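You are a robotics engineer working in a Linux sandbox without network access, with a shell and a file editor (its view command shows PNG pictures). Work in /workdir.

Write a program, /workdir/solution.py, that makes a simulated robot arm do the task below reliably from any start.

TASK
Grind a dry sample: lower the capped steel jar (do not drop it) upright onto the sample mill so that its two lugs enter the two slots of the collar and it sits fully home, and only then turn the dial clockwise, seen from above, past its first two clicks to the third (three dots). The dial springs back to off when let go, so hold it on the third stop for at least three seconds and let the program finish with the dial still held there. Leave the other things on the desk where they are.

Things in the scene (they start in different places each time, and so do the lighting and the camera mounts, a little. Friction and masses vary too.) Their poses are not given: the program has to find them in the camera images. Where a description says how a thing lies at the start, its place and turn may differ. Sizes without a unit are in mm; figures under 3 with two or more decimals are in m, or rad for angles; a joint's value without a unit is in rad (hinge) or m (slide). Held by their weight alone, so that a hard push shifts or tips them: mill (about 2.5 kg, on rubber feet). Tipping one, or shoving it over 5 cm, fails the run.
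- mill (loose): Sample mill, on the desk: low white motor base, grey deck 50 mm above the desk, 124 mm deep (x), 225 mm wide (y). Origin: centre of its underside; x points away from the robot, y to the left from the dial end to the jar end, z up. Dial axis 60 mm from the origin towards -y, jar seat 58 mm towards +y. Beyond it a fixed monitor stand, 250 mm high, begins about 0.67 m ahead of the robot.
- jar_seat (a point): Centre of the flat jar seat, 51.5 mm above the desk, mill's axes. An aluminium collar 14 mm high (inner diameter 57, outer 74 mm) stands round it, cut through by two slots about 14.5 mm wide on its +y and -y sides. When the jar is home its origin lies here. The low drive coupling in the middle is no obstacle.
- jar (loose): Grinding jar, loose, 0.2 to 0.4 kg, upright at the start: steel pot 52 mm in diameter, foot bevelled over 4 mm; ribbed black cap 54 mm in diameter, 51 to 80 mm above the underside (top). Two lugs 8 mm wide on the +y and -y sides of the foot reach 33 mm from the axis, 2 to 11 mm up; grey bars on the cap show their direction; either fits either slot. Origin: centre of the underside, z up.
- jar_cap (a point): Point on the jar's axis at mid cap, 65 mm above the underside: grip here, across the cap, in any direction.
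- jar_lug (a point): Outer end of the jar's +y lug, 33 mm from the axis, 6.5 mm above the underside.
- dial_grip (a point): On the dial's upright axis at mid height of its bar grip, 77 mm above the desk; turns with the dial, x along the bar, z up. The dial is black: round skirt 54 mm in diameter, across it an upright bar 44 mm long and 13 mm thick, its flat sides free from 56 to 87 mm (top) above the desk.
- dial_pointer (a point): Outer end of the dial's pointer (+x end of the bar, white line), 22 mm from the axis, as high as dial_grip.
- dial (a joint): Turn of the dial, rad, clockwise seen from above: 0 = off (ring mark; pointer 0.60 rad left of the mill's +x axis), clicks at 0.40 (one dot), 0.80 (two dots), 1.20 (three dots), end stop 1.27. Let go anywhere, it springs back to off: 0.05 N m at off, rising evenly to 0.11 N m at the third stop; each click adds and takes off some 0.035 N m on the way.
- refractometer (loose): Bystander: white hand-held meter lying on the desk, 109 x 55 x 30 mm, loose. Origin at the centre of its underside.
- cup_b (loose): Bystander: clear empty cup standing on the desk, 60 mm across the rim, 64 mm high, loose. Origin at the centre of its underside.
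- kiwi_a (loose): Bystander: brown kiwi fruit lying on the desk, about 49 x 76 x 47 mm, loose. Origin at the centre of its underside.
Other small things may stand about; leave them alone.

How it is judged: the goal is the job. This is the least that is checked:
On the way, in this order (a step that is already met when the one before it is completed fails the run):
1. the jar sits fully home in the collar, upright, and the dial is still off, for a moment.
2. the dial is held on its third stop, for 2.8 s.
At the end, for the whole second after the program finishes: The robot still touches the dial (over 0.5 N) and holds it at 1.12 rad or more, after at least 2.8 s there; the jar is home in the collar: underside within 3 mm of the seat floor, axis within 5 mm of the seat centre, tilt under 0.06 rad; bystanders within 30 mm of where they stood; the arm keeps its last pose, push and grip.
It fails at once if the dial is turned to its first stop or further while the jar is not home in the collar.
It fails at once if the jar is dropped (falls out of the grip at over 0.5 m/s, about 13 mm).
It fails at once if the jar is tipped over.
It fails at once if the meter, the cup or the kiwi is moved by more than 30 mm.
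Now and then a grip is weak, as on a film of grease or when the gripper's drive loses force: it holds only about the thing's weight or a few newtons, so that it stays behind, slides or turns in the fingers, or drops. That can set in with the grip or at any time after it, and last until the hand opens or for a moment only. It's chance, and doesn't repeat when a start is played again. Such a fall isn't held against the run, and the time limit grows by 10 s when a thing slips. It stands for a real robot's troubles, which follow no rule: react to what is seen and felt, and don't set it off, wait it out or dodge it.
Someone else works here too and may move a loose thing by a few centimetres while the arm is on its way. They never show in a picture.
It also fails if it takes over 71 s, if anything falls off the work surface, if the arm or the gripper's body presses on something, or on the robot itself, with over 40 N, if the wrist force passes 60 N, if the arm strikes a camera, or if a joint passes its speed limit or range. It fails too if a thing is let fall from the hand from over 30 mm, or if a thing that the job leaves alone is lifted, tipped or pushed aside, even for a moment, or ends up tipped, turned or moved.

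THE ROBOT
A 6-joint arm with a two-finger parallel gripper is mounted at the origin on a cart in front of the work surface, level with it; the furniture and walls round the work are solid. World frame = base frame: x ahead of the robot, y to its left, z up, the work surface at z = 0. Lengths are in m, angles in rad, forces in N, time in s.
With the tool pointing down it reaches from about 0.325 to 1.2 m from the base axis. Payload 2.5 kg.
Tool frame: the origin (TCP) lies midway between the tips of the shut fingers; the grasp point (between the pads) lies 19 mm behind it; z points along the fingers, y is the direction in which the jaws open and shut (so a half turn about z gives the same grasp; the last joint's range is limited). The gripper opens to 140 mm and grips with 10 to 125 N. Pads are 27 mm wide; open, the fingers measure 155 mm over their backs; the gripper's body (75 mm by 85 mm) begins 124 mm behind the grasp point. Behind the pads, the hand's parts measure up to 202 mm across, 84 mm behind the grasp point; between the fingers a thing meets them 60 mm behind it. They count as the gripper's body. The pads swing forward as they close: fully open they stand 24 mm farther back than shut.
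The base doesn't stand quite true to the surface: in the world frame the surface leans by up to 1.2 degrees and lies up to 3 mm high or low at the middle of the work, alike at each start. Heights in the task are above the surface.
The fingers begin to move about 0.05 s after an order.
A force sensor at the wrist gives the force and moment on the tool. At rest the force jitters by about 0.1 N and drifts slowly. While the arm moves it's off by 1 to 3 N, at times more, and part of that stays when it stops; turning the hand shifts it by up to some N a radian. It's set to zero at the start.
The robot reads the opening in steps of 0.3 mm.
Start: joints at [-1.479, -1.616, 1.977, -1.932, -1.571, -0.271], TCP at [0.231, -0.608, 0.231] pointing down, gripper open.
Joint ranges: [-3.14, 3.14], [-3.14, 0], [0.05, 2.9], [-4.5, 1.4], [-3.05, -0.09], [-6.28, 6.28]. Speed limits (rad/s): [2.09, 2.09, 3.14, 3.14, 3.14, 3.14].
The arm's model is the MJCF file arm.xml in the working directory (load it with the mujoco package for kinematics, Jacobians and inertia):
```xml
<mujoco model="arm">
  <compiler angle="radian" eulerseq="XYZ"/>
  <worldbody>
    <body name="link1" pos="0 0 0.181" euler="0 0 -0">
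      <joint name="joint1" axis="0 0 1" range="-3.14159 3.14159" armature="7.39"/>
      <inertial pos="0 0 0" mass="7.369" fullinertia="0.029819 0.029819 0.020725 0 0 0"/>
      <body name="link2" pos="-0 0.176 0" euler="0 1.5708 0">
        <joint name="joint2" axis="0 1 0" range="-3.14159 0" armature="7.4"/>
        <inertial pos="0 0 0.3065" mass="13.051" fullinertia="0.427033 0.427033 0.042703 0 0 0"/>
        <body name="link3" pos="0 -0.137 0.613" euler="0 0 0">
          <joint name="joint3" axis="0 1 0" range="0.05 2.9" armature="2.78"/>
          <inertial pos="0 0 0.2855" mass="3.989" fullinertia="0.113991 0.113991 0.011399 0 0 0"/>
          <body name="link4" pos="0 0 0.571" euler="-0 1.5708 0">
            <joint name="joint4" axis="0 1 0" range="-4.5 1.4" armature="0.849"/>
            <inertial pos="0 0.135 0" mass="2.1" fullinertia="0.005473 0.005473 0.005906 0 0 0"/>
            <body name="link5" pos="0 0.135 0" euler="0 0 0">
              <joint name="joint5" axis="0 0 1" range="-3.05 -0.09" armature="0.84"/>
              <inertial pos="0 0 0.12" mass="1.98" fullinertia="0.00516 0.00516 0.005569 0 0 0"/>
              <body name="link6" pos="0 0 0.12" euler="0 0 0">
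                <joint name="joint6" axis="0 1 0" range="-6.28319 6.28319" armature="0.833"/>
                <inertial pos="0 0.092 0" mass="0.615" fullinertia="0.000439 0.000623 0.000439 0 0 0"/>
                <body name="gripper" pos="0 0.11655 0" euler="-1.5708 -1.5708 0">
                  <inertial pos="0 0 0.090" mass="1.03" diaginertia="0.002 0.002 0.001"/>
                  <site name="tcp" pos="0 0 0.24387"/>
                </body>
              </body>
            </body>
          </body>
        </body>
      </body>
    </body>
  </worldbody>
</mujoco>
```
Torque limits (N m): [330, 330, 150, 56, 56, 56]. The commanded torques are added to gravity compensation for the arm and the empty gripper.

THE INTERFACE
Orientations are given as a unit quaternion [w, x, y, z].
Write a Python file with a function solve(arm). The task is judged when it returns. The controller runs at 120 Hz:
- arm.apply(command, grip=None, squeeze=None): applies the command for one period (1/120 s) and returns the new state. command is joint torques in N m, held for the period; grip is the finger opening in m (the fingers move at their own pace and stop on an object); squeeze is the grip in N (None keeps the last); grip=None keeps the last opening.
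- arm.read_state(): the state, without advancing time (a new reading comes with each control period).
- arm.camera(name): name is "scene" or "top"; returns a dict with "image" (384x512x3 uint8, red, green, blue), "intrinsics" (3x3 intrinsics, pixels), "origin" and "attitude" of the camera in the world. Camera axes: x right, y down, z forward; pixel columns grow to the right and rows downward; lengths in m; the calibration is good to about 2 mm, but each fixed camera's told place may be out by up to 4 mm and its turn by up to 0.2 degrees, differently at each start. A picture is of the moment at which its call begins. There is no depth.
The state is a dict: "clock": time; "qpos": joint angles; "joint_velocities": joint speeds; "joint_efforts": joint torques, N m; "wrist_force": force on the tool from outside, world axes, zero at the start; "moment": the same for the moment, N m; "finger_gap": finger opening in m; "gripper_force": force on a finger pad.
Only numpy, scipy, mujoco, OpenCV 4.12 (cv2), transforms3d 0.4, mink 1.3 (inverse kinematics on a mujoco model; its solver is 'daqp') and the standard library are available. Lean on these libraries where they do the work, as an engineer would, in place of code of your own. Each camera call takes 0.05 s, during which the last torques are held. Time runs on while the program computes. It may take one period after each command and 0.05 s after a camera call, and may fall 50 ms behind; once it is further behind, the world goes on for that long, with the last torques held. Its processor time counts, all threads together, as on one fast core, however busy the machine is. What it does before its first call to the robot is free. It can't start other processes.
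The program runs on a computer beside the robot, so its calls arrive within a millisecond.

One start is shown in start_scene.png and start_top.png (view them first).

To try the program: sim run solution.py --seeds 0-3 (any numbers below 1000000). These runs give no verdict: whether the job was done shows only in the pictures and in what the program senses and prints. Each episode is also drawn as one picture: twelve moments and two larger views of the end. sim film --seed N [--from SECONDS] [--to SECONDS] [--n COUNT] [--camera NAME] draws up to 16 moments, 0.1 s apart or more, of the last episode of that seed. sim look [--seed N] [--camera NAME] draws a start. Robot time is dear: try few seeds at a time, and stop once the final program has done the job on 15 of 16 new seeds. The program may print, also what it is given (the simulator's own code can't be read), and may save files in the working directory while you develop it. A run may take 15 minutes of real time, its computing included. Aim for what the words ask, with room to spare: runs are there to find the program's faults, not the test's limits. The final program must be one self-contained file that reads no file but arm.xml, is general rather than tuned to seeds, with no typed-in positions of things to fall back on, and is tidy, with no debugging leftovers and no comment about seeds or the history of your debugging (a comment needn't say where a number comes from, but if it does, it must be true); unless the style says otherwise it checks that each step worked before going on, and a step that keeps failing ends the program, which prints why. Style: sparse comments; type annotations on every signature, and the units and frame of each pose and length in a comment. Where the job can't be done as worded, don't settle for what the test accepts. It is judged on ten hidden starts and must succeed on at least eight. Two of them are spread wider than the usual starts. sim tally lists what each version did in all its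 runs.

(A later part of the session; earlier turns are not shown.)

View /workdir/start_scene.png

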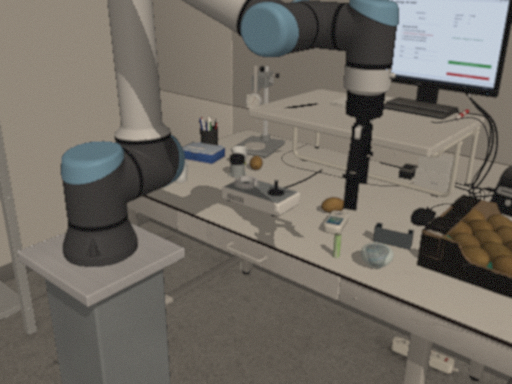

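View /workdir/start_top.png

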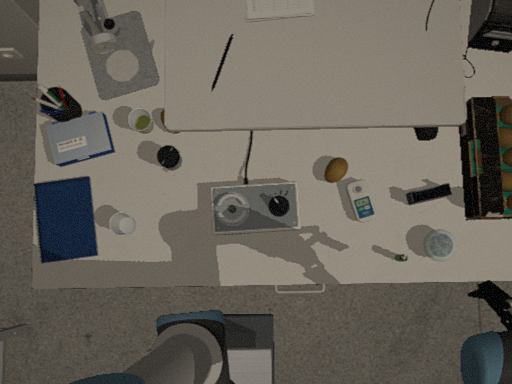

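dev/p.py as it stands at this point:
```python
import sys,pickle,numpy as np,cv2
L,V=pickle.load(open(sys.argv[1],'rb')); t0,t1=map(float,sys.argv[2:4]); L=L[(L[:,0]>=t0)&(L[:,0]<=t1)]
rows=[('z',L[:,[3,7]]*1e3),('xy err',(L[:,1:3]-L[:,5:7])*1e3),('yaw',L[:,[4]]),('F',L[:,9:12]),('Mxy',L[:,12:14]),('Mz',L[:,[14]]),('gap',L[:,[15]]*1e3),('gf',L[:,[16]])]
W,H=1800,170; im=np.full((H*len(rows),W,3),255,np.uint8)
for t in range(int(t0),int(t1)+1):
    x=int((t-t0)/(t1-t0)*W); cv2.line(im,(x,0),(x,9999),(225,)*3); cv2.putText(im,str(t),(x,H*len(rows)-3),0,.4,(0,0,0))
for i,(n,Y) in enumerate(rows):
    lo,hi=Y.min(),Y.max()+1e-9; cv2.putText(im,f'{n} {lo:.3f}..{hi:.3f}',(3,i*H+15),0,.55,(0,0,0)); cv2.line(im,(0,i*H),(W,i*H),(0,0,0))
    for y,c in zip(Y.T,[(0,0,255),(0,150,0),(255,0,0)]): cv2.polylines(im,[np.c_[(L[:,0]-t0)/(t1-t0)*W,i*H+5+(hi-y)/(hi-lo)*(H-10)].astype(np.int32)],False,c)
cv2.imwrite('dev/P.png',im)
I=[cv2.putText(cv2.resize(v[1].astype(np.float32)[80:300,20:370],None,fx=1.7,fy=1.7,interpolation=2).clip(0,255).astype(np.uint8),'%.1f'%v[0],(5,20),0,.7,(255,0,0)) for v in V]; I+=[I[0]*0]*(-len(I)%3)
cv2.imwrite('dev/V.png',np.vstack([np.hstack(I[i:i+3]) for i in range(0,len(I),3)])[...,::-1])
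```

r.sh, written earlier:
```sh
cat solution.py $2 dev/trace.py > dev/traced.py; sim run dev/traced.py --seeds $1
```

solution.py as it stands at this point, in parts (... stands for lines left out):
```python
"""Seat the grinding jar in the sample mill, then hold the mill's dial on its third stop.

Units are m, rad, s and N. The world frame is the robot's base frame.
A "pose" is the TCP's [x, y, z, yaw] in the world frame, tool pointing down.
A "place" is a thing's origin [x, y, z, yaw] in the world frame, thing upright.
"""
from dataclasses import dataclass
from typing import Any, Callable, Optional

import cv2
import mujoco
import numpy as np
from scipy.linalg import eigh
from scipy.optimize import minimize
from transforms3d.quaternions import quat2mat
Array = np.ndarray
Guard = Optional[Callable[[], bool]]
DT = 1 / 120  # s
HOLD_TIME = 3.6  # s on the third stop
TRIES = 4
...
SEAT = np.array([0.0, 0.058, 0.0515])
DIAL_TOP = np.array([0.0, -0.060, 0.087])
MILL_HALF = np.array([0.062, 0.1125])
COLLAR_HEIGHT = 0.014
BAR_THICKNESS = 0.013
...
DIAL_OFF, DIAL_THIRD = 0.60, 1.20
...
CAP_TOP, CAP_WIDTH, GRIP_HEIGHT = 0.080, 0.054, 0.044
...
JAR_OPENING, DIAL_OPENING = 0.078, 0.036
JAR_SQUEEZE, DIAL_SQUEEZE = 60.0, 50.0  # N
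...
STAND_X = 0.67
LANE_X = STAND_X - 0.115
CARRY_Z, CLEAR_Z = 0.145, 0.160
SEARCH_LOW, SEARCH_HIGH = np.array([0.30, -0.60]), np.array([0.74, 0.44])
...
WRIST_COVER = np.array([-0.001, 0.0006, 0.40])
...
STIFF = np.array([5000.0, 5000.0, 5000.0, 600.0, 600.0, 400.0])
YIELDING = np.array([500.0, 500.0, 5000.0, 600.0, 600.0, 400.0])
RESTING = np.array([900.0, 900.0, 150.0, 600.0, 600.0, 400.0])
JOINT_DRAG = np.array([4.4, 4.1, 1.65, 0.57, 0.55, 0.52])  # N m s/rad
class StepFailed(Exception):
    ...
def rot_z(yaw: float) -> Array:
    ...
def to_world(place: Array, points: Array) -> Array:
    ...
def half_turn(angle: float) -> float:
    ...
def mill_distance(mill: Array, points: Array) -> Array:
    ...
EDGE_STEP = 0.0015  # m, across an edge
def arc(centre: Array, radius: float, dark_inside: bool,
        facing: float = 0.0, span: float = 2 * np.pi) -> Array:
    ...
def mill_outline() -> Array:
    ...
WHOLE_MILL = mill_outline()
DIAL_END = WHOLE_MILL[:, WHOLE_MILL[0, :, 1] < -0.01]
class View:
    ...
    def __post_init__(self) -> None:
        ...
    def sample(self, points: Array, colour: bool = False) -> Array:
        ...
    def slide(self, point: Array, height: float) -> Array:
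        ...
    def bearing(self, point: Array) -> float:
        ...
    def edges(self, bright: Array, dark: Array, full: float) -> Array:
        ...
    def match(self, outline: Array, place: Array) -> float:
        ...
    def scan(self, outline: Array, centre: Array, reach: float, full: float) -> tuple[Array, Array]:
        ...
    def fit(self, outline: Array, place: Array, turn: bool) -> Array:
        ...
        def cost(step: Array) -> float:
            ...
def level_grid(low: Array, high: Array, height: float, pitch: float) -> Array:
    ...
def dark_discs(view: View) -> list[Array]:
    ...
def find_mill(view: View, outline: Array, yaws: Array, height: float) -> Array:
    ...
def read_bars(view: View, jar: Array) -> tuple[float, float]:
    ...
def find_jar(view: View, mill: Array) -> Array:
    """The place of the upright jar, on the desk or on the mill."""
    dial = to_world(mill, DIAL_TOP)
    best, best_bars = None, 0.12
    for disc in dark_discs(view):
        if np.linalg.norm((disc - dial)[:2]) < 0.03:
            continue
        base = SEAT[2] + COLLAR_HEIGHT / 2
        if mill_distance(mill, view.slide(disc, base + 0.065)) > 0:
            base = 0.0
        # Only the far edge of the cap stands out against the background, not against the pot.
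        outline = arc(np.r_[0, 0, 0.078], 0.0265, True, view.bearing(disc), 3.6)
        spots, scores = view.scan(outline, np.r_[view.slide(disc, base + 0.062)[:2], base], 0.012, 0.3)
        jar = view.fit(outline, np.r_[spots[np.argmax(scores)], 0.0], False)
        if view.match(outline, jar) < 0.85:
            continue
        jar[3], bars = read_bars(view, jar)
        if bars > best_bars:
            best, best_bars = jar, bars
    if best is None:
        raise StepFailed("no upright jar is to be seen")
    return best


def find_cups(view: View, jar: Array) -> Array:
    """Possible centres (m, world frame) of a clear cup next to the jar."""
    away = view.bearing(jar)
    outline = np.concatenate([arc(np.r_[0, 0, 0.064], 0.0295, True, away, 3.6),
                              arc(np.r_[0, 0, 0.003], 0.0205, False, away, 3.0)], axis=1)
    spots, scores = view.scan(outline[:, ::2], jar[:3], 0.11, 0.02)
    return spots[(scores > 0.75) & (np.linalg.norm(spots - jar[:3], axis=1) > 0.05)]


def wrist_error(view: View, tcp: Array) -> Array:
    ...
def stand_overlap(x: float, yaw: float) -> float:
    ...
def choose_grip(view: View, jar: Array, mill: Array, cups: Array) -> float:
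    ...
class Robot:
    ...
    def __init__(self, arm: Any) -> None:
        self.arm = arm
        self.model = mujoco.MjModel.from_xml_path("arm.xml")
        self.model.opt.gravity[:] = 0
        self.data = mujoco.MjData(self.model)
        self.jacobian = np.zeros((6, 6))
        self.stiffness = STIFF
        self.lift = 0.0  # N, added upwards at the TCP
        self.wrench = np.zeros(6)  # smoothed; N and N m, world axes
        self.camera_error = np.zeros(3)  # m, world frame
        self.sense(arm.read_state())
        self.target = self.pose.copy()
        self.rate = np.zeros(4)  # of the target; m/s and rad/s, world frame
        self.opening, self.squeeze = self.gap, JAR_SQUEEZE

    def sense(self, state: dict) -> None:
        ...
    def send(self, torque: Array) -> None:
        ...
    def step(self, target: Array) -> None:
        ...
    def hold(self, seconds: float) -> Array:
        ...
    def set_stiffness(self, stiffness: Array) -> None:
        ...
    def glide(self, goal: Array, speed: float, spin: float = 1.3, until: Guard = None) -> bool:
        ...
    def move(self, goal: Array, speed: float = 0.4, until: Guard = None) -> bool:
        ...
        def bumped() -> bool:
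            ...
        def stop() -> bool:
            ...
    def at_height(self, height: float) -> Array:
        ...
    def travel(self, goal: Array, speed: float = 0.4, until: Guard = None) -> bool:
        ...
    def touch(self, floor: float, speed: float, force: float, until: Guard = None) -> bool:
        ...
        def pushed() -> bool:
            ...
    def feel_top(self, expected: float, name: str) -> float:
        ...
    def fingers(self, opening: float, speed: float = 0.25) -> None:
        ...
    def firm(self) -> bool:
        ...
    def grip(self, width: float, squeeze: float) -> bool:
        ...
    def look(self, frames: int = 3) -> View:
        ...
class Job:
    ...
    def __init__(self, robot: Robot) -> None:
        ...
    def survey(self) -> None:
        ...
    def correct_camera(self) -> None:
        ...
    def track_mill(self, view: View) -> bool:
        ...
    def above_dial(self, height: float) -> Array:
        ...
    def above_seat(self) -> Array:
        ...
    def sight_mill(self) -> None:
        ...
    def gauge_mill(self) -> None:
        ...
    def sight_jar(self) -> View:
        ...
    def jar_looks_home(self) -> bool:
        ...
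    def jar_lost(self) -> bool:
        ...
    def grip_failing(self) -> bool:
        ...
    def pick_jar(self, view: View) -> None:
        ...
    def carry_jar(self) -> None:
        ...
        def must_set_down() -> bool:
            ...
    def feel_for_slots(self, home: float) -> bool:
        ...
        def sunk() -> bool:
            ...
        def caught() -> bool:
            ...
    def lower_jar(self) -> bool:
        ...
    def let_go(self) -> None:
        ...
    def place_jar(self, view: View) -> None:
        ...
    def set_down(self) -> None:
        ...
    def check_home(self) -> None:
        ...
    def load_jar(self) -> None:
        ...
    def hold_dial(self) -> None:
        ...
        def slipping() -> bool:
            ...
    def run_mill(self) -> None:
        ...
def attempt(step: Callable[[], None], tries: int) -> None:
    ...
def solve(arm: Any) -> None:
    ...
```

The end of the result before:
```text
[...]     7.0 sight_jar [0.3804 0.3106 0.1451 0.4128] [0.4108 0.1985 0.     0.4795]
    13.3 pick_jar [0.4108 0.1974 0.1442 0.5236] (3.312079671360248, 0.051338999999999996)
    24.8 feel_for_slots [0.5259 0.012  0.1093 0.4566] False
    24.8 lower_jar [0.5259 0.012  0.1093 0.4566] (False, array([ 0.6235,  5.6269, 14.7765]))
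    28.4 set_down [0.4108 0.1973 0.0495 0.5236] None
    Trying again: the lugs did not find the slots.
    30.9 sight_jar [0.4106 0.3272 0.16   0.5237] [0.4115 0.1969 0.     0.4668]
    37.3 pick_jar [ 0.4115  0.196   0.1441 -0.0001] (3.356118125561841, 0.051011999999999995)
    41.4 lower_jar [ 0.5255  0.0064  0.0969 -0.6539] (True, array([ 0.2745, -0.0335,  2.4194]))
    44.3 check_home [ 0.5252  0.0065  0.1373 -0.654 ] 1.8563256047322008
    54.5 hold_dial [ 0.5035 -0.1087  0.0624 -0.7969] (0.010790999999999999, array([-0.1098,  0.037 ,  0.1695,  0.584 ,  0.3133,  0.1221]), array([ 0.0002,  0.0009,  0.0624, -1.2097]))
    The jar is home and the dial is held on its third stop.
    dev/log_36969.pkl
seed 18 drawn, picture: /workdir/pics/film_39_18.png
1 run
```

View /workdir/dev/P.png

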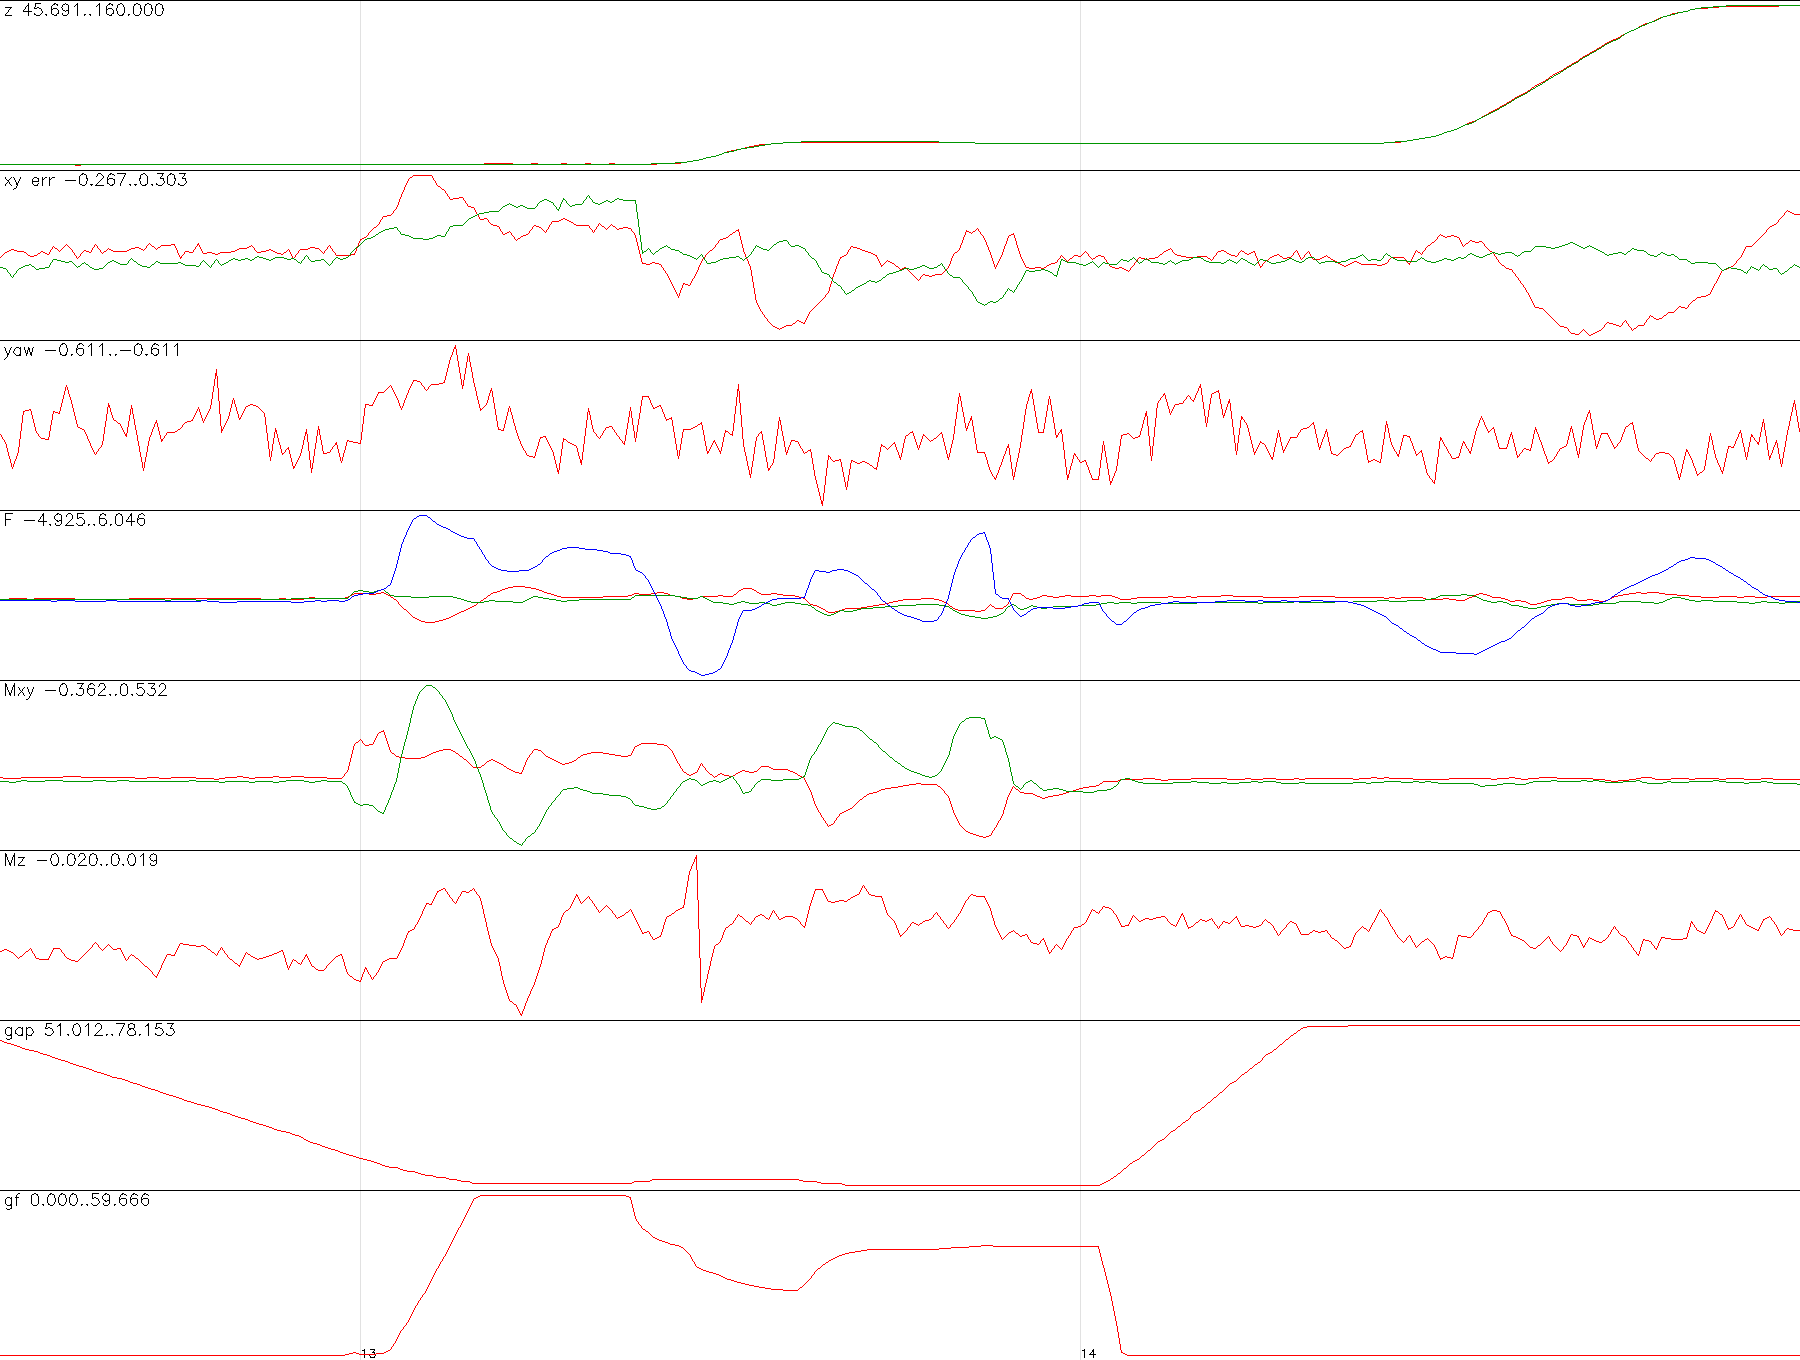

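```bash
cd /workdir; python - <<'E'
s=open('solution.py').read()
def rep(a,b):
    global s
    assert s.count(a)==1,a
    s=s.replace(a,b)
rep('''thing upright.
"""''','''thing upright;
anything named place, mill or jar is one. Offsets to poses, places and heights are
in m along the world axes, and finger gaps in m along the tool's y axis.
"""''')
rep('''        outline = arc(np.r_[0, 0, 0.078], 0.0265, True, view.bearing(disc), 3.6)
''','''        outline = arc(np.r_[0, 0, 0.078], 0.0265, True, view.bearing(disc), 3.6)  # m, jar frame
''')
rep("base = SEAT[2] + COLLAR_HEIGHT / 2\n","base = SEAT[2] + COLLAR_HEIGHT / 2  # world z of the underside, m\n")
rep("dial = to_world(mill, DIAL_TOP)\n","dial = to_world(mill, DIAL_TOP)  # m, world frame\n")
rep("    away = view.bearing(jar)\n","    away = view.bearing(jar)\n    # The far sides of its rim and its bottom; m, cup frame.\n")
rep("self.target = self.pose.copy()\n","self.target = self.pose.copy()  # pose\n")
open('solution.py','w').write(s)
import ast
for n in ast.walk(ast.parse(s)):
    if isinstance(n,ast.FunctionDef): assert n.returns is not None and all(a.annotation or a.arg=='self' for a in n.args.args),n.name
E
sed -n 1,60p solution.py; sed -n 150,420p solution.py; tail -28 solution.py; sim run solution.py --seeds 1000-1007
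```

```text
"""Seat the grinding jar in the sample mill, then hold the mill's dial on its third stop.

Units are m, rad, s and N. The world frame is the robot's base frame.
A "pose" is the TCP's [x, y, z, yaw] in the world frame, tool pointing down.
A "place" is a thing's origin [x, y, z, yaw] in the world frame, thing upright;
anything named place, mill or jar is one. Offsets to poses, places and heights are
in m along the world axes, and finger gaps in m along the tool's y axis.
"""
from dataclasses import dataclass
from typing import Any, Callable, Optional

import cv2
import mujoco
import numpy as np
from scipy.linalg import eigh
from scipy.optimize import minimize
from transforms3d.quaternions import quat2mat

Array = np.ndarray
Guard = Optional[Callable[[], bool]]

DT = 1 / 120  # s
HOLD_TIME = 3.6  # s on the third stop
TRIES = 4

# Mill frame, m.
SEAT = np.array([0.0, 0.058, 0.0515])
DIAL_TOP = np.array([0.0, -0.060, 0.087])
MILL_HALF = np.array([0.062, 0.1125])
COLLAR_HEIGHT = 0.014
BAR_THICKNESS = 0.013
# Mill frame, rad: pointer's yaw at off, and the clockwise turn to the third stop.
DIAL_OFF, DIAL_THIRD = 0.60, 1.20

# Jar frame, m: cap top, cap diameter, TCP height for a grip at mid cap.
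CAP_TOP, CAP_WIDTH, GRIP_HEIGHT = 0.080, 0.054, 0.044

# Finger openings along tool y, m.
JAR_OPENING, DIAL_OPENING = 0.078, 0.036
JAR_SQUEEZE, DIAL_SQUEEZE = 60.0, 50.0  # N

# World frame, m: front of the monitor stand, farthest TCP x at which the hand
# clears it at any yaw, TCP heights for carrying the jar and for passing over a jar
# on the mill, and the area searched for things.
STAND_X = 0.67
LANE_X = STAND_X - 0.115
CARRY_Z, CLEAR_Z = 0.145, 0.160
SEARCH_LOW, SEARCH_HIGH = np.array([0.30, -0.60]), np.array([0.74, 0.44])

# From the TCP to the centre of the wrist's blue cover, below the top camera; m, world axes.
WRIST_COVER = np.array([-0.001, 0.0006, 0.40])

# Stiffness at the TCP, world axes: N/m along x, y, z, then N m/rad about them.
STIFF = np.array([5000.0, 5000.0, 5000.0, 600.0, 600.0, 400.0])
YIELDING = np.array([500.0, 500.0, 5000.0, 600.0, 600.0, 400.0])
RESTING = np.array([900.0, 900.0, 150.0, 600.0, 600.0, 400.0])
JOINT_DRAG = np.array([4.4, 4.1, 1.65, 0.57, 0.55, 0.52])  # N m s/rad


class StepFailed(Exception):
    def scan(self, outline: Array, centre: Array, reach: float, full: float) -> tuple[Array, Array]:
        """Origins within reach of centre (m, world frame), and the unturned outline's match there."""
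        spots = level_grid(centre[:2] - reach, centre[:2] + reach, centre[2], 0.002).reshape(-1, 1, 3)
        return spots[:, 0], self.edges(spots + outline[0], spots + outline[1], full)

    def fit(self, outline: Array, place: Array, turn: bool) -> Array:
        axes = np.diag([0.002, 0.002, 0.0, 0.03])[[0, 1, 3] if turn else [0, 1]]  # m, rad

        def cost(step: Array) -> float:
            bright, dark = self.sample(to_world(place + step @ axes, outline))
            return -float(np.arcsinh((bright - dark) / 20.0).mean())

        simplex = np.vstack([np.zeros(len(axes)), np.eye(len(axes))])
        best = minimize(cost, simplex[0], method="Nelder-Mead",
                        options={"initial_simplex": simplex, "xatol": 0.04, "fatol": 1.0})
        return place + best.x @ axes


def level_grid(low: Array, high: Array, height: float, pitch: float) -> Array:
    # low, high: xy corners; all lengths m, world frame.
    x, y = np.meshgrid(np.arange(low[0], high[0], pitch), np.arange(low[1], high[1], pitch),
                       indexing="ij")
    return np.stack([x, y, np.full_like(x, height)], axis=-1)


def dark_discs(view: View) -> list[Array]:
    """Centres (m, world frame) of dark spots as big as the cap or the dial, best first."""
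    pitch = 0.003  # m
    grid = level_grid(SEARCH_LOW, SEARCH_HIGH, 0.06, pitch)
    radius = np.hypot(*np.mgrid[-12:13, -12:13]) * pitch
    disc, ring = radius < 0.026, (radius > 0.028) & (radius < 0.036)
    response = cv2.filter2D(np.log(view.sample(grid).clip(0) + 20.0), -1,
                            ring / ring.sum() - disc / disc.sum())
    peaks = (response == cv2.dilate(response, np.ones((13, 13)))) & (response > 0.15)
    return list(grid[peaks][np.argsort(-response[peaks])[:12]])


def find_mill(view: View, outline: Array, yaws: Array, height: float) -> Array:
    """The mill's place at world z = height (m), trying world yaws (rad) about each dark disc."""
    guesses = [np.r_[(view.slide(disc, 0.055) - rot_z(yaw) @ DIAL_TOP)[:2], height, yaw]
               for disc in dark_discs(view) for yaw in yaws]
    order = np.argsort([view.match(outline, guess) for guess in guesses])
    fits = [view.fit(outline, guesses[i], True) for i in order[-3:]]
    scores = [view.match(outline, place) for place in fits]
    if max(scores, default=0.0) < 0.6:
        raise StepFailed("the mill is not to be seen")
    return fits[int(np.argmax(scores))]


def read_bars(view: View, jar: Array) -> tuple[float, float]:
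    """The jar's world yaw (rad) and the relative contrast of the bars on its cap."""
    yaws = np.arange(-np.pi / 2, np.pi / 2, 0.01)
    across = np.c_[np.cos(yaws), np.sin(yaws), 0 * yaws][:, None]
    along = np.c_[-np.sin(yaws), np.cos(yaws), 0 * yaws][:, None]
    top = jar[:3] + [0, 0, CAP_TOP]
    radii = np.linspace(0.016, 0.022, 5)[None, :, None]  # m from the jar's axis
    ridges = []
    for side in (1, -1):
        line = top + side * radii * along
        flanks = np.maximum(view.sample(line + 0.005 * across), view.sample(line - 0.005 * across))
        ridges.append((view.sample(line) - flanks).mean(axis=1))
    both = 0.75 * np.minimum(*ridges) + 0.25 * np.maximum(*ridges)
    peak = yaws[np.argmax(both)]
    offsets = half_turn(yaws - peak)
    weights = [np.clip(ridge, 1e-3, None) ** 2 * (np.abs(offsets) < 0.3) for ridge in ridges]
    yaw = peak + np.mean([np.average(offsets, weights=w) for w in weights])
    return float(yaw), float(both.max() / (np.median(flanks) + 20.0))


def find_jar(view: View, mill: Array) -> Array:
    """The place of the upright jar, on the desk or on the mill."""
    dial = to_world(mill, DIAL_TOP)  # m, world frame
    best, best_bars = None, 0.12
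    for disc in dark_discs(view):
        if np.linalg.norm((disc - dial)[:2]) < 0.03:
            continue
        base = SEAT[2] + COLLAR_HEIGHT / 2  # world z of the underside, m
        if mill_distance(mill, view.slide(disc, base + 0.065)) > 0:
            base = 0.0
        # Only the far edge of the cap stands out against the background, not against the pot.
        outline = arc(np.r_[0, 0, 0.078], 0.0265, True, view.bearing(disc), 3.6)  # m, jar frame
        spots, scores = view.scan(outline, np.r_[view.slide(disc, base + 0.062)[:2], base], 0.012, 0.3)
        jar = view.fit(outline, np.r_[spots[np.argmax(scores)], 0.0], False)
        if view.match(outline, jar) < 0.85:
            continue
        jar[3], bars = read_bars(view, jar)
        if bars > best_bars:
            best, best_bars = jar, bars
    if best is None:
        raise StepFailed("no upright jar is to be seen")
    return best


def find_cups(view: View, jar: Array) -> Array:
    """Possible centres (m, world frame) of a clear cup next to the jar."""
    away = view.bearing(jar)
    # The far sides of its rim and its bottom; m, cup frame.
    outline = np.concatenate([arc(np.r_[0, 0, 0.064], 0.0295, True, away, 3.6),
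                              arc(np.r_[0, 0, 0.003], 0.0205, False, away, 3.0)], axis=1)
    spots, scores = view.scan(outline[:, ::2], jar[:3], 0.11, 0.02)
    return spots[(scores > 0.75) & (np.linalg.norm(spots - jar[:3], axis=1) > 0.05)]


def wrist_error(view: View, tcp: Array) -> Array:
    """Seen minus true centre of the wrist's blue cover above the TCP; m, world frame."""
    cover = tcp + WRIST_COVER
    grid = level_grid(cover[:2] - 0.06, cover[:2] + 0.06, cover[2], 0.001)
    patch = view.sample(grid, colour=True)
    blue = patch[..., 2] - patch[..., 0]
    level = (np.median(blue[40:80, 40:80]) + np.median(blue[[0, -1]])) / 2
    mask = cv2.morphologyEx((blue > level).astype(np.uint8), cv2.MORPH_OPEN, np.ones((7, 7)))
    labels = cv2.connectedComponents(mask)[1]
    points = grid[labels == labels[60, 60]]
    if not 0.040 < 0.001 * np.sqrt(len(points) / np.pi) < 0.050:
        raise StepFailed("the wrist is not to be seen from above")
    return points.mean(axis=0) - cover


def stand_overlap(x: float, yaw: float) -> float:
    # How far, m, the open hand at world x and yaw reaches into a margin before the stand.
    reach = 0.090 * abs(np.sin(yaw)) + 0.020 * abs(np.cos(yaw))
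    return max(0.0, x + reach - (STAND_X - 0.015))


def choose_grip(view: View, jar: Array, mill: Array, cups: Array) -> float:
    """The tool's world yaw (rad) that leaves most room, both at the jar and at the seat."""
    nearby = level_grid(jar[:2] - 0.12, jar[:2] + 0.12, 0.0, 0.008)
    desk = np.median(view.sample(nearby, colour=True), axis=(0, 1))
    # The ground under both open fingers: m from the jar's axis, at tool yaw 0.
    finger = level_grid(np.r_[-0.015, 0.039], np.r_[0.016, 0.056], 0.06, 0.005)
    fingers = np.concatenate([finger, finger * [1, -1, 1]])
    turn = half_turn(mill[3] - jar[3])
    yaws = np.arange(-np.pi / 2, np.pi / 2, np.pi / 36)
    costs = []
    for yaw in yaws:
        points = to_world(np.r_[jar[:3], yaw], fingers)
        cost = 0.1 * abs(yaw + turn / 2) + 30 * stand_overlap(jar[0], yaw)
        cost += 300 * stand_overlap(to_world(mill, SEAT)[0], yaw + turn)
        if jar[2] < SEAT[2] / 2:
            cost += (np.abs(view.sample(points, colour=True) / desk - 1).max(axis=-1) > 0.12).mean()
            cost += 100 * max(0.0, 0.012 - mill_distance(mill, points).min())
            if len(cups):
                gaps = np.linalg.norm(points.reshape(-1, 1, 3)[..., :2] - cups[:, :2], axis=-1)
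                cost += 200 * max(0.0, 0.045 - gaps.min())
        costs.append(cost)
    return float(yaws[np.argmin(costs)])


class Robot:
    """Cartesian impedance control of the down-pointing tool, and the top camera."""

    def __init__(self, arm: Any) -> None:
        self.arm = arm
        self.model = mujoco.MjModel.from_xml_path("arm.xml")
        self.model.opt.gravity[:] = 0
        self.data = mujoco.MjData(self.model)
        self.jacobian = np.zeros((6, 6))
        self.stiffness = STIFF
        self.lift = 0.0  # N, added upwards at the TCP
        self.wrench = np.zeros(6)  # smoothed; N and N m, world axes
        self.camera_error = np.zeros(3)  # m, world frame
        self.sense(arm.read_state())
        self.target = self.pose.copy()  # pose
        self.rate = np.zeros(4)  # of the target; m/s and rad/s, world frame
        self.opening, self.squeeze = self.gap, JAR_SQUEEZE

    def sense(self, state: dict) -> None:
        self.state = state
        self.gap = state["finger_gap"]  # m, along tool y
        self.wrench += 0.3 * (np.r_[state["wrist_force"], state["moment"]] - self.wrench)
        self.data.qpos[:], self.data.qvel[:] = state["qpos"], state["joint_velocities"]
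        mujoco.mj_forward(self.model, self.data)
        mujoco.mj_jacSite(self.model, self.data, self.jacobian[:3], self.jacobian[3:], 0)
        self.axes = self.data.site_xmat[0].reshape(3, 3)
        # With the tool pointing down, its yaw is the first joint less the last.
        self.pose = np.r_[self.data.site_xpos[0], state["qpos"][0] - state["qpos"][5]]

    def send(self, torque: Array) -> None:
        self.sense(self.arm.apply(torque + self.lift * self.jacobian[2], self.opening, self.squeeze))

    def step(self, target: Array) -> None:
        """Run one control period towards the target pose."""
        rate = (target - self.target) / DT
        change = np.clip((rate - self.rate) / DT, [-3, -3, -3, -12], [3, 3, 3, 12])
        twist, acceleration = (np.r_[v[:3], 0, 0, v[3]] for v in (rate, change))
        wanted = rot_z(self.target[3]) * [1, -1, -1]
        error = np.r_[(self.target - self.pose)[:3], cv2.Rodrigues(wanted @ self.axes.T)[0].ravel()]

        weighted, drift = np.zeros((6, 6)), np.zeros((6, 6))
        mujoco.mj_solveM(self.model, self.data, weighted, self.jacobian)
        inertia = np.linalg.inv(weighted @ self.jacobian.T)
        mujoco.mj_jacDot(self.model, self.data, drift[:3], drift[3:], self.pose[:3],
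                         self.model.site_bodyid[0])
        squares, modes = eigh(np.diag(self.stiffness), inertia)
        momenta = inertia @ modes
        damping = momenta * np.maximum(1.6 * np.sqrt(squares), 8.0) @ momenta.T

        speeds = self.data.qvel
        wrench = (self.stiffness * error + damping @ (twist - self.jacobian @ speeds)
                  + inertia @ (acceleration - drift @ speeds))
        self.target, self.rate = target.copy(), rate
        self.send(self.jacobian.T @ wrench + self.data.qfrc_bias + JOINT_DRAG * speeds)

    def hold(self, seconds: float) -> Array:
        """Stay put; return the mean wrench over the latter half of the time."""
        readings = []
        for _ in range(round(seconds / DT)):
            self.step(self.target)
            readings.append(self.wrench.copy())
        return np.mean(readings[len(readings) // 2:], axis=0)

    def set_stiffness(self, stiffness: Array) -> None:
        self.stiffness, self.target, self.rate = stiffness, self.pose.copy(), np.zeros(4)

    def glide(self, goal: Array, speed: float, spin: float = 1.3, until: Guard = None) -> bool:
        """Go straight to a pose at up to speed (m/s) and spin (rad/s); True if stopped early."""
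        start = self.target
        distance, angle = np.linalg.norm((goal - start)[:3]), abs(goal[3] - start[3])
        cruise = max(distance / speed, angle / spin, DT)
        ramp = max(0.12, min(speed, np.sqrt(distance)), min(spin / 4, np.sqrt(angle / 4)))
        rates = np.convolve(np.ones(round(max(cruise, ramp) / DT)), np.hanning(round(ramp / DT)))
        for share in np.cumsum(rates) / rates.sum():
            self.step(start + share * (goal - start))
            if until is not None and until():
                return True
        return False

    def move(self, goal: Array, speed: float = 0.4, until: Guard = None) -> bool:
        """Glide through what should be free space, backing off from any collision."""
        start, rest = self.target, self.wrench[:3].copy()

        def bumped() -> bool:
            return bool(np.linalg.norm(self.wrench[:3] - rest) > 13.0)

        def stop() -> bool:
            return bumped() or (until is not None and until())

        stopped = self.glide(goal, speed, until=stop)
        if bumped():
            back = start - self.target
            self.glide(self.target + back * 0.02 / max(0.02, np.linalg.norm(back[:3])), 0.1)
            raise StepFailed("the hand met something on its way")
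        if stopped:
            for rate in np.linspace(self.rate, 0, 15):
                self.step(self.target + rate * DT)
        return stopped

    def at_height(self, height: float) -> Array:
        # The target pose with its world z set to height, m.
        return np.r_[self.target[:2], height, self.target[3]]

    def travel(self, goal: Array, speed: float = 0.4, until: Guard = None) -> bool:
        """Move to a pose by way of the lane in front of the monitor stand."""
        corners = [np.r_[min(pose[0], LANE_X), pose[1:]] for pose in (self.target, goal)]
        for pose in (*corners, goal):
            if np.abs(pose - self.target).max() > 1e-4 and self.move(pose, speed, until):
                return True
        return False

    def touch(self, floor: float, speed: float, force: float, until: Guard = None) -> bool:
        """Descend until pushed up by force (N), at most to world z = floor (m)."""
        rest = self.hold(0.15)[2]

        def pushed() -> bool:
            return bool(self.wrench[2] - rest > force) or (until is not None and until())

        return self.glide(self.at_height(floor), speed, until=pushed)

    def feel_top(self, expected: float, name: str) -> float:
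        """World z (m) at which the shut fingers meet a top expected near that world z."""
        self.fingers(0.0)
        except StepFailed:
            robot.glide(np.r_[robot.target[:3], self.above_dial(0.0)[3]], 0.05, 1.0)
            robot.fingers(DIAL_OPENING, 0.1)
            robot.set_stiffness(STIFF)
            raise


def attempt(step: Callable[[], None], tries: int) -> None:
    for left in reversed(range(tries)):
        try:
            return step()
        except StepFailed as error:
            if not left:
                raise
            print(f"Trying again: {error}.")


def solve(arm: Any) -> None:
    cv2.setNumThreads(1)
    job = Job(Robot(arm))
    try:
        for step in (job.survey, job.correct_camera, job.gauge_mill, job.load_jar, job.run_mill):
            attempt(step, TRIES)
    except StepFailed as error:
        job.robot.hold(0.3)
        print(f"Stopped: {error}.")
    else:
        print("The jar is home and the dial is held on its third stop.")
seed 1000: ran (38.42 s, 0.26 s of it while the program computed)
  peaks (forces smoothed over 0.04 s; joint_speed as a share of its limit): {'wrist_N': 9.16, 'joint_speed': 0.54}; upsets: ['jar was moved 30 mm at 5.5 s']
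  printed:
    Trying again: the fingers did not pass the cap.
    The jar is home and the dial is held on its third stop.
seed 1001: ran (32.86 s, 0.16 s of it while the program computed)
  peaks (forces smoothed over 0.04 s; joint_speed as a share of its limit): {'wrist_N': 8.34, 'joint_speed': 0.46}; upsets: ['jar was moved 31 mm at 6.1 s']
  printed:
    The jar is home and the dial is held on its third stop.
seed 1002: ran (33.43 s, 0.17 s of it while the program computed)
  peaks (forces smoothed over 0.04 s; joint_speed as a share of its limit): {'wrist_N': 7.88, 'joint_speed': 0.48}
  printed:
    The jar is home and the dial is held on its third stop.
seed 1003: ran (44.2 s, 0.14 s of it while the program computed)
  peaks (forces smoothed over 0.04 s; joint_speed as a share of its limit): {'wrist_N': 7.2, 'joint_speed': 0.47}; upsets: ['jar was moved 34 mm at 6.8 s']
  printed:
    Trying again: the fingers got no firm grip on the cap.
    The jar is home and the dial is held on its third stop.
seed 1004: ran (41.33 s, 0.23 s of it while the program computed)
  peaks (forces smoothed over 0.04 s; joint_speed as a share of its limit): {'wrist_N': 9.51, 'joint_speed': 0.54}; upsets: ['jar was moved 32 mm at 6.3 s']
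  printed:
    Trying again: the fingers got no firm grip on the cap.
    The jar is home and the dial is held on its third stop.
seed 1005: ran (31.99 s, 0.15 s of it while the program computed)
  peaks (forces smoothed over 0.04 s; joint_speed as a share of its limit): {'wrist_N': 7.31, 'joint_speed': 0.59}
  printed:
    The jar is home and the dial is held on its third stop.
seed 1006: ran (32.41 s, 0.17 s of it while the program computed)
  peaks (forces smoothed over 0.04 s; joint_speed as a share of its limit): {'wrist_N': 9.66, 'joint_speed': 0.51}; upsets: ['jar was moved 27 mm at 5.7 s']
  printed:
    The jar is home and the dial is held on its third stop.
seed 1007: ran (32.22 s, 0.2 s of it while the program computed)
  peaks (forces smoothed over 0.04 s; joint_speed as a share of its limit): {'wrist_N': 7.54, 'joint_speed': 0.49}; upsets: ['jar was moved 19 mm at 5.4 s']
  printed:
    The jar is home and the dial is held on its third stop.
seed 1000 drawn, picture: /workdir/pics/film_47_1000.png
seed 1001 drawn, picture: /workdir/pics/film_47_1001.png
seed 1002 drawn, picture: /workdir/pics/film_47_1002.png
seed 1003 drawn, picture: /workdir/pics/film_47_1003.png
seed 1004 drawn, picture: /workdir/pics/film_47_1004.png
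seed 1005 drawn, picture: /workdir/pics/film_47_1005.png
seed 1006 drawn, picture: /workdir/pics/film_47_1006.png
seed 1007 drawn, picture: /workdir/pics/film_47_1007.png
8 run
```

```bash
cd /workdir; sim film --seed 1000 --from 7 --to 16 --n 12 --camera scene; cp $(ls -t pics/part_*1000.png | head -1) dev/F.png; sh dev/r.sh 1000 | tee dev/o; python dev/p.py $(grep -o 'dev/log.*pkl' dev/o) 7 22
```

View /workdir/dev/F.png

View /workdir/dev/V.png

View /workdir/dev/P.png

```text
picture: /workdir/pics/part_1_1000.png
seed 1000: ran (38.98 s, 0.29 s of it while the program computed)
  peaks (forces smoothed over 0.04 s; joint_speed as a share of its limit): {'wrist_N': 9.24, 'joint_speed': 0.5}; upsets: ['jar was moved 30 mm at 5.5 s']
  printed:
    5.2 gauge_mill [ 0.4823 -0.1873  0.1444  0.4661] (array([0.489 , 0.6265, 0.    ]), array([ 0.4903, -0.1278, -0.0023, -0.1339]))
    7.1 sight_jar [0.4797 0.268  0.145  0.4661] [ 0.4702  0.166   0.     -1.0058]
    11.0 pick_jar [0.47   0.1651 0.0624 0.    ] (0.0, 0.078153)
    Trying again: the fingers did not pass the cap.
    13.1 sight_jar [0.4698 0.295  0.16   0.0002] [ 0.4693  0.1664  0.     -1.0143]
    20.4 pick_jar [ 0.469   0.1655  0.1443 -1.4835] (2.7515519191299056, 0.051011999999999995)
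    24.6 lower_jar [ 0.4981 -0.0703  0.0958 -0.6031] (True, array([0.0423, 0.0697, 2.6155]))
    27.5 check_home [ 0.4979 -0.0701  0.1361 -0.6031] 1.9263929648267175
    37.7 hold_dial [ 0.482  -0.1891  0.0611 -0.7435] (0.010790999999999999, array([-0.2713, -0.324 , -0.007 ,  0.0848,  0.4223,  0.1122]), array([-0.0003, -0.0018,  0.0611, -1.2097]))
    The jar is home and the dial is held on its third stop.
    dev/log_36857.pkl
seed 1000 drawn, picture: /workdir/pics/film_48_1000.png
1 run
```

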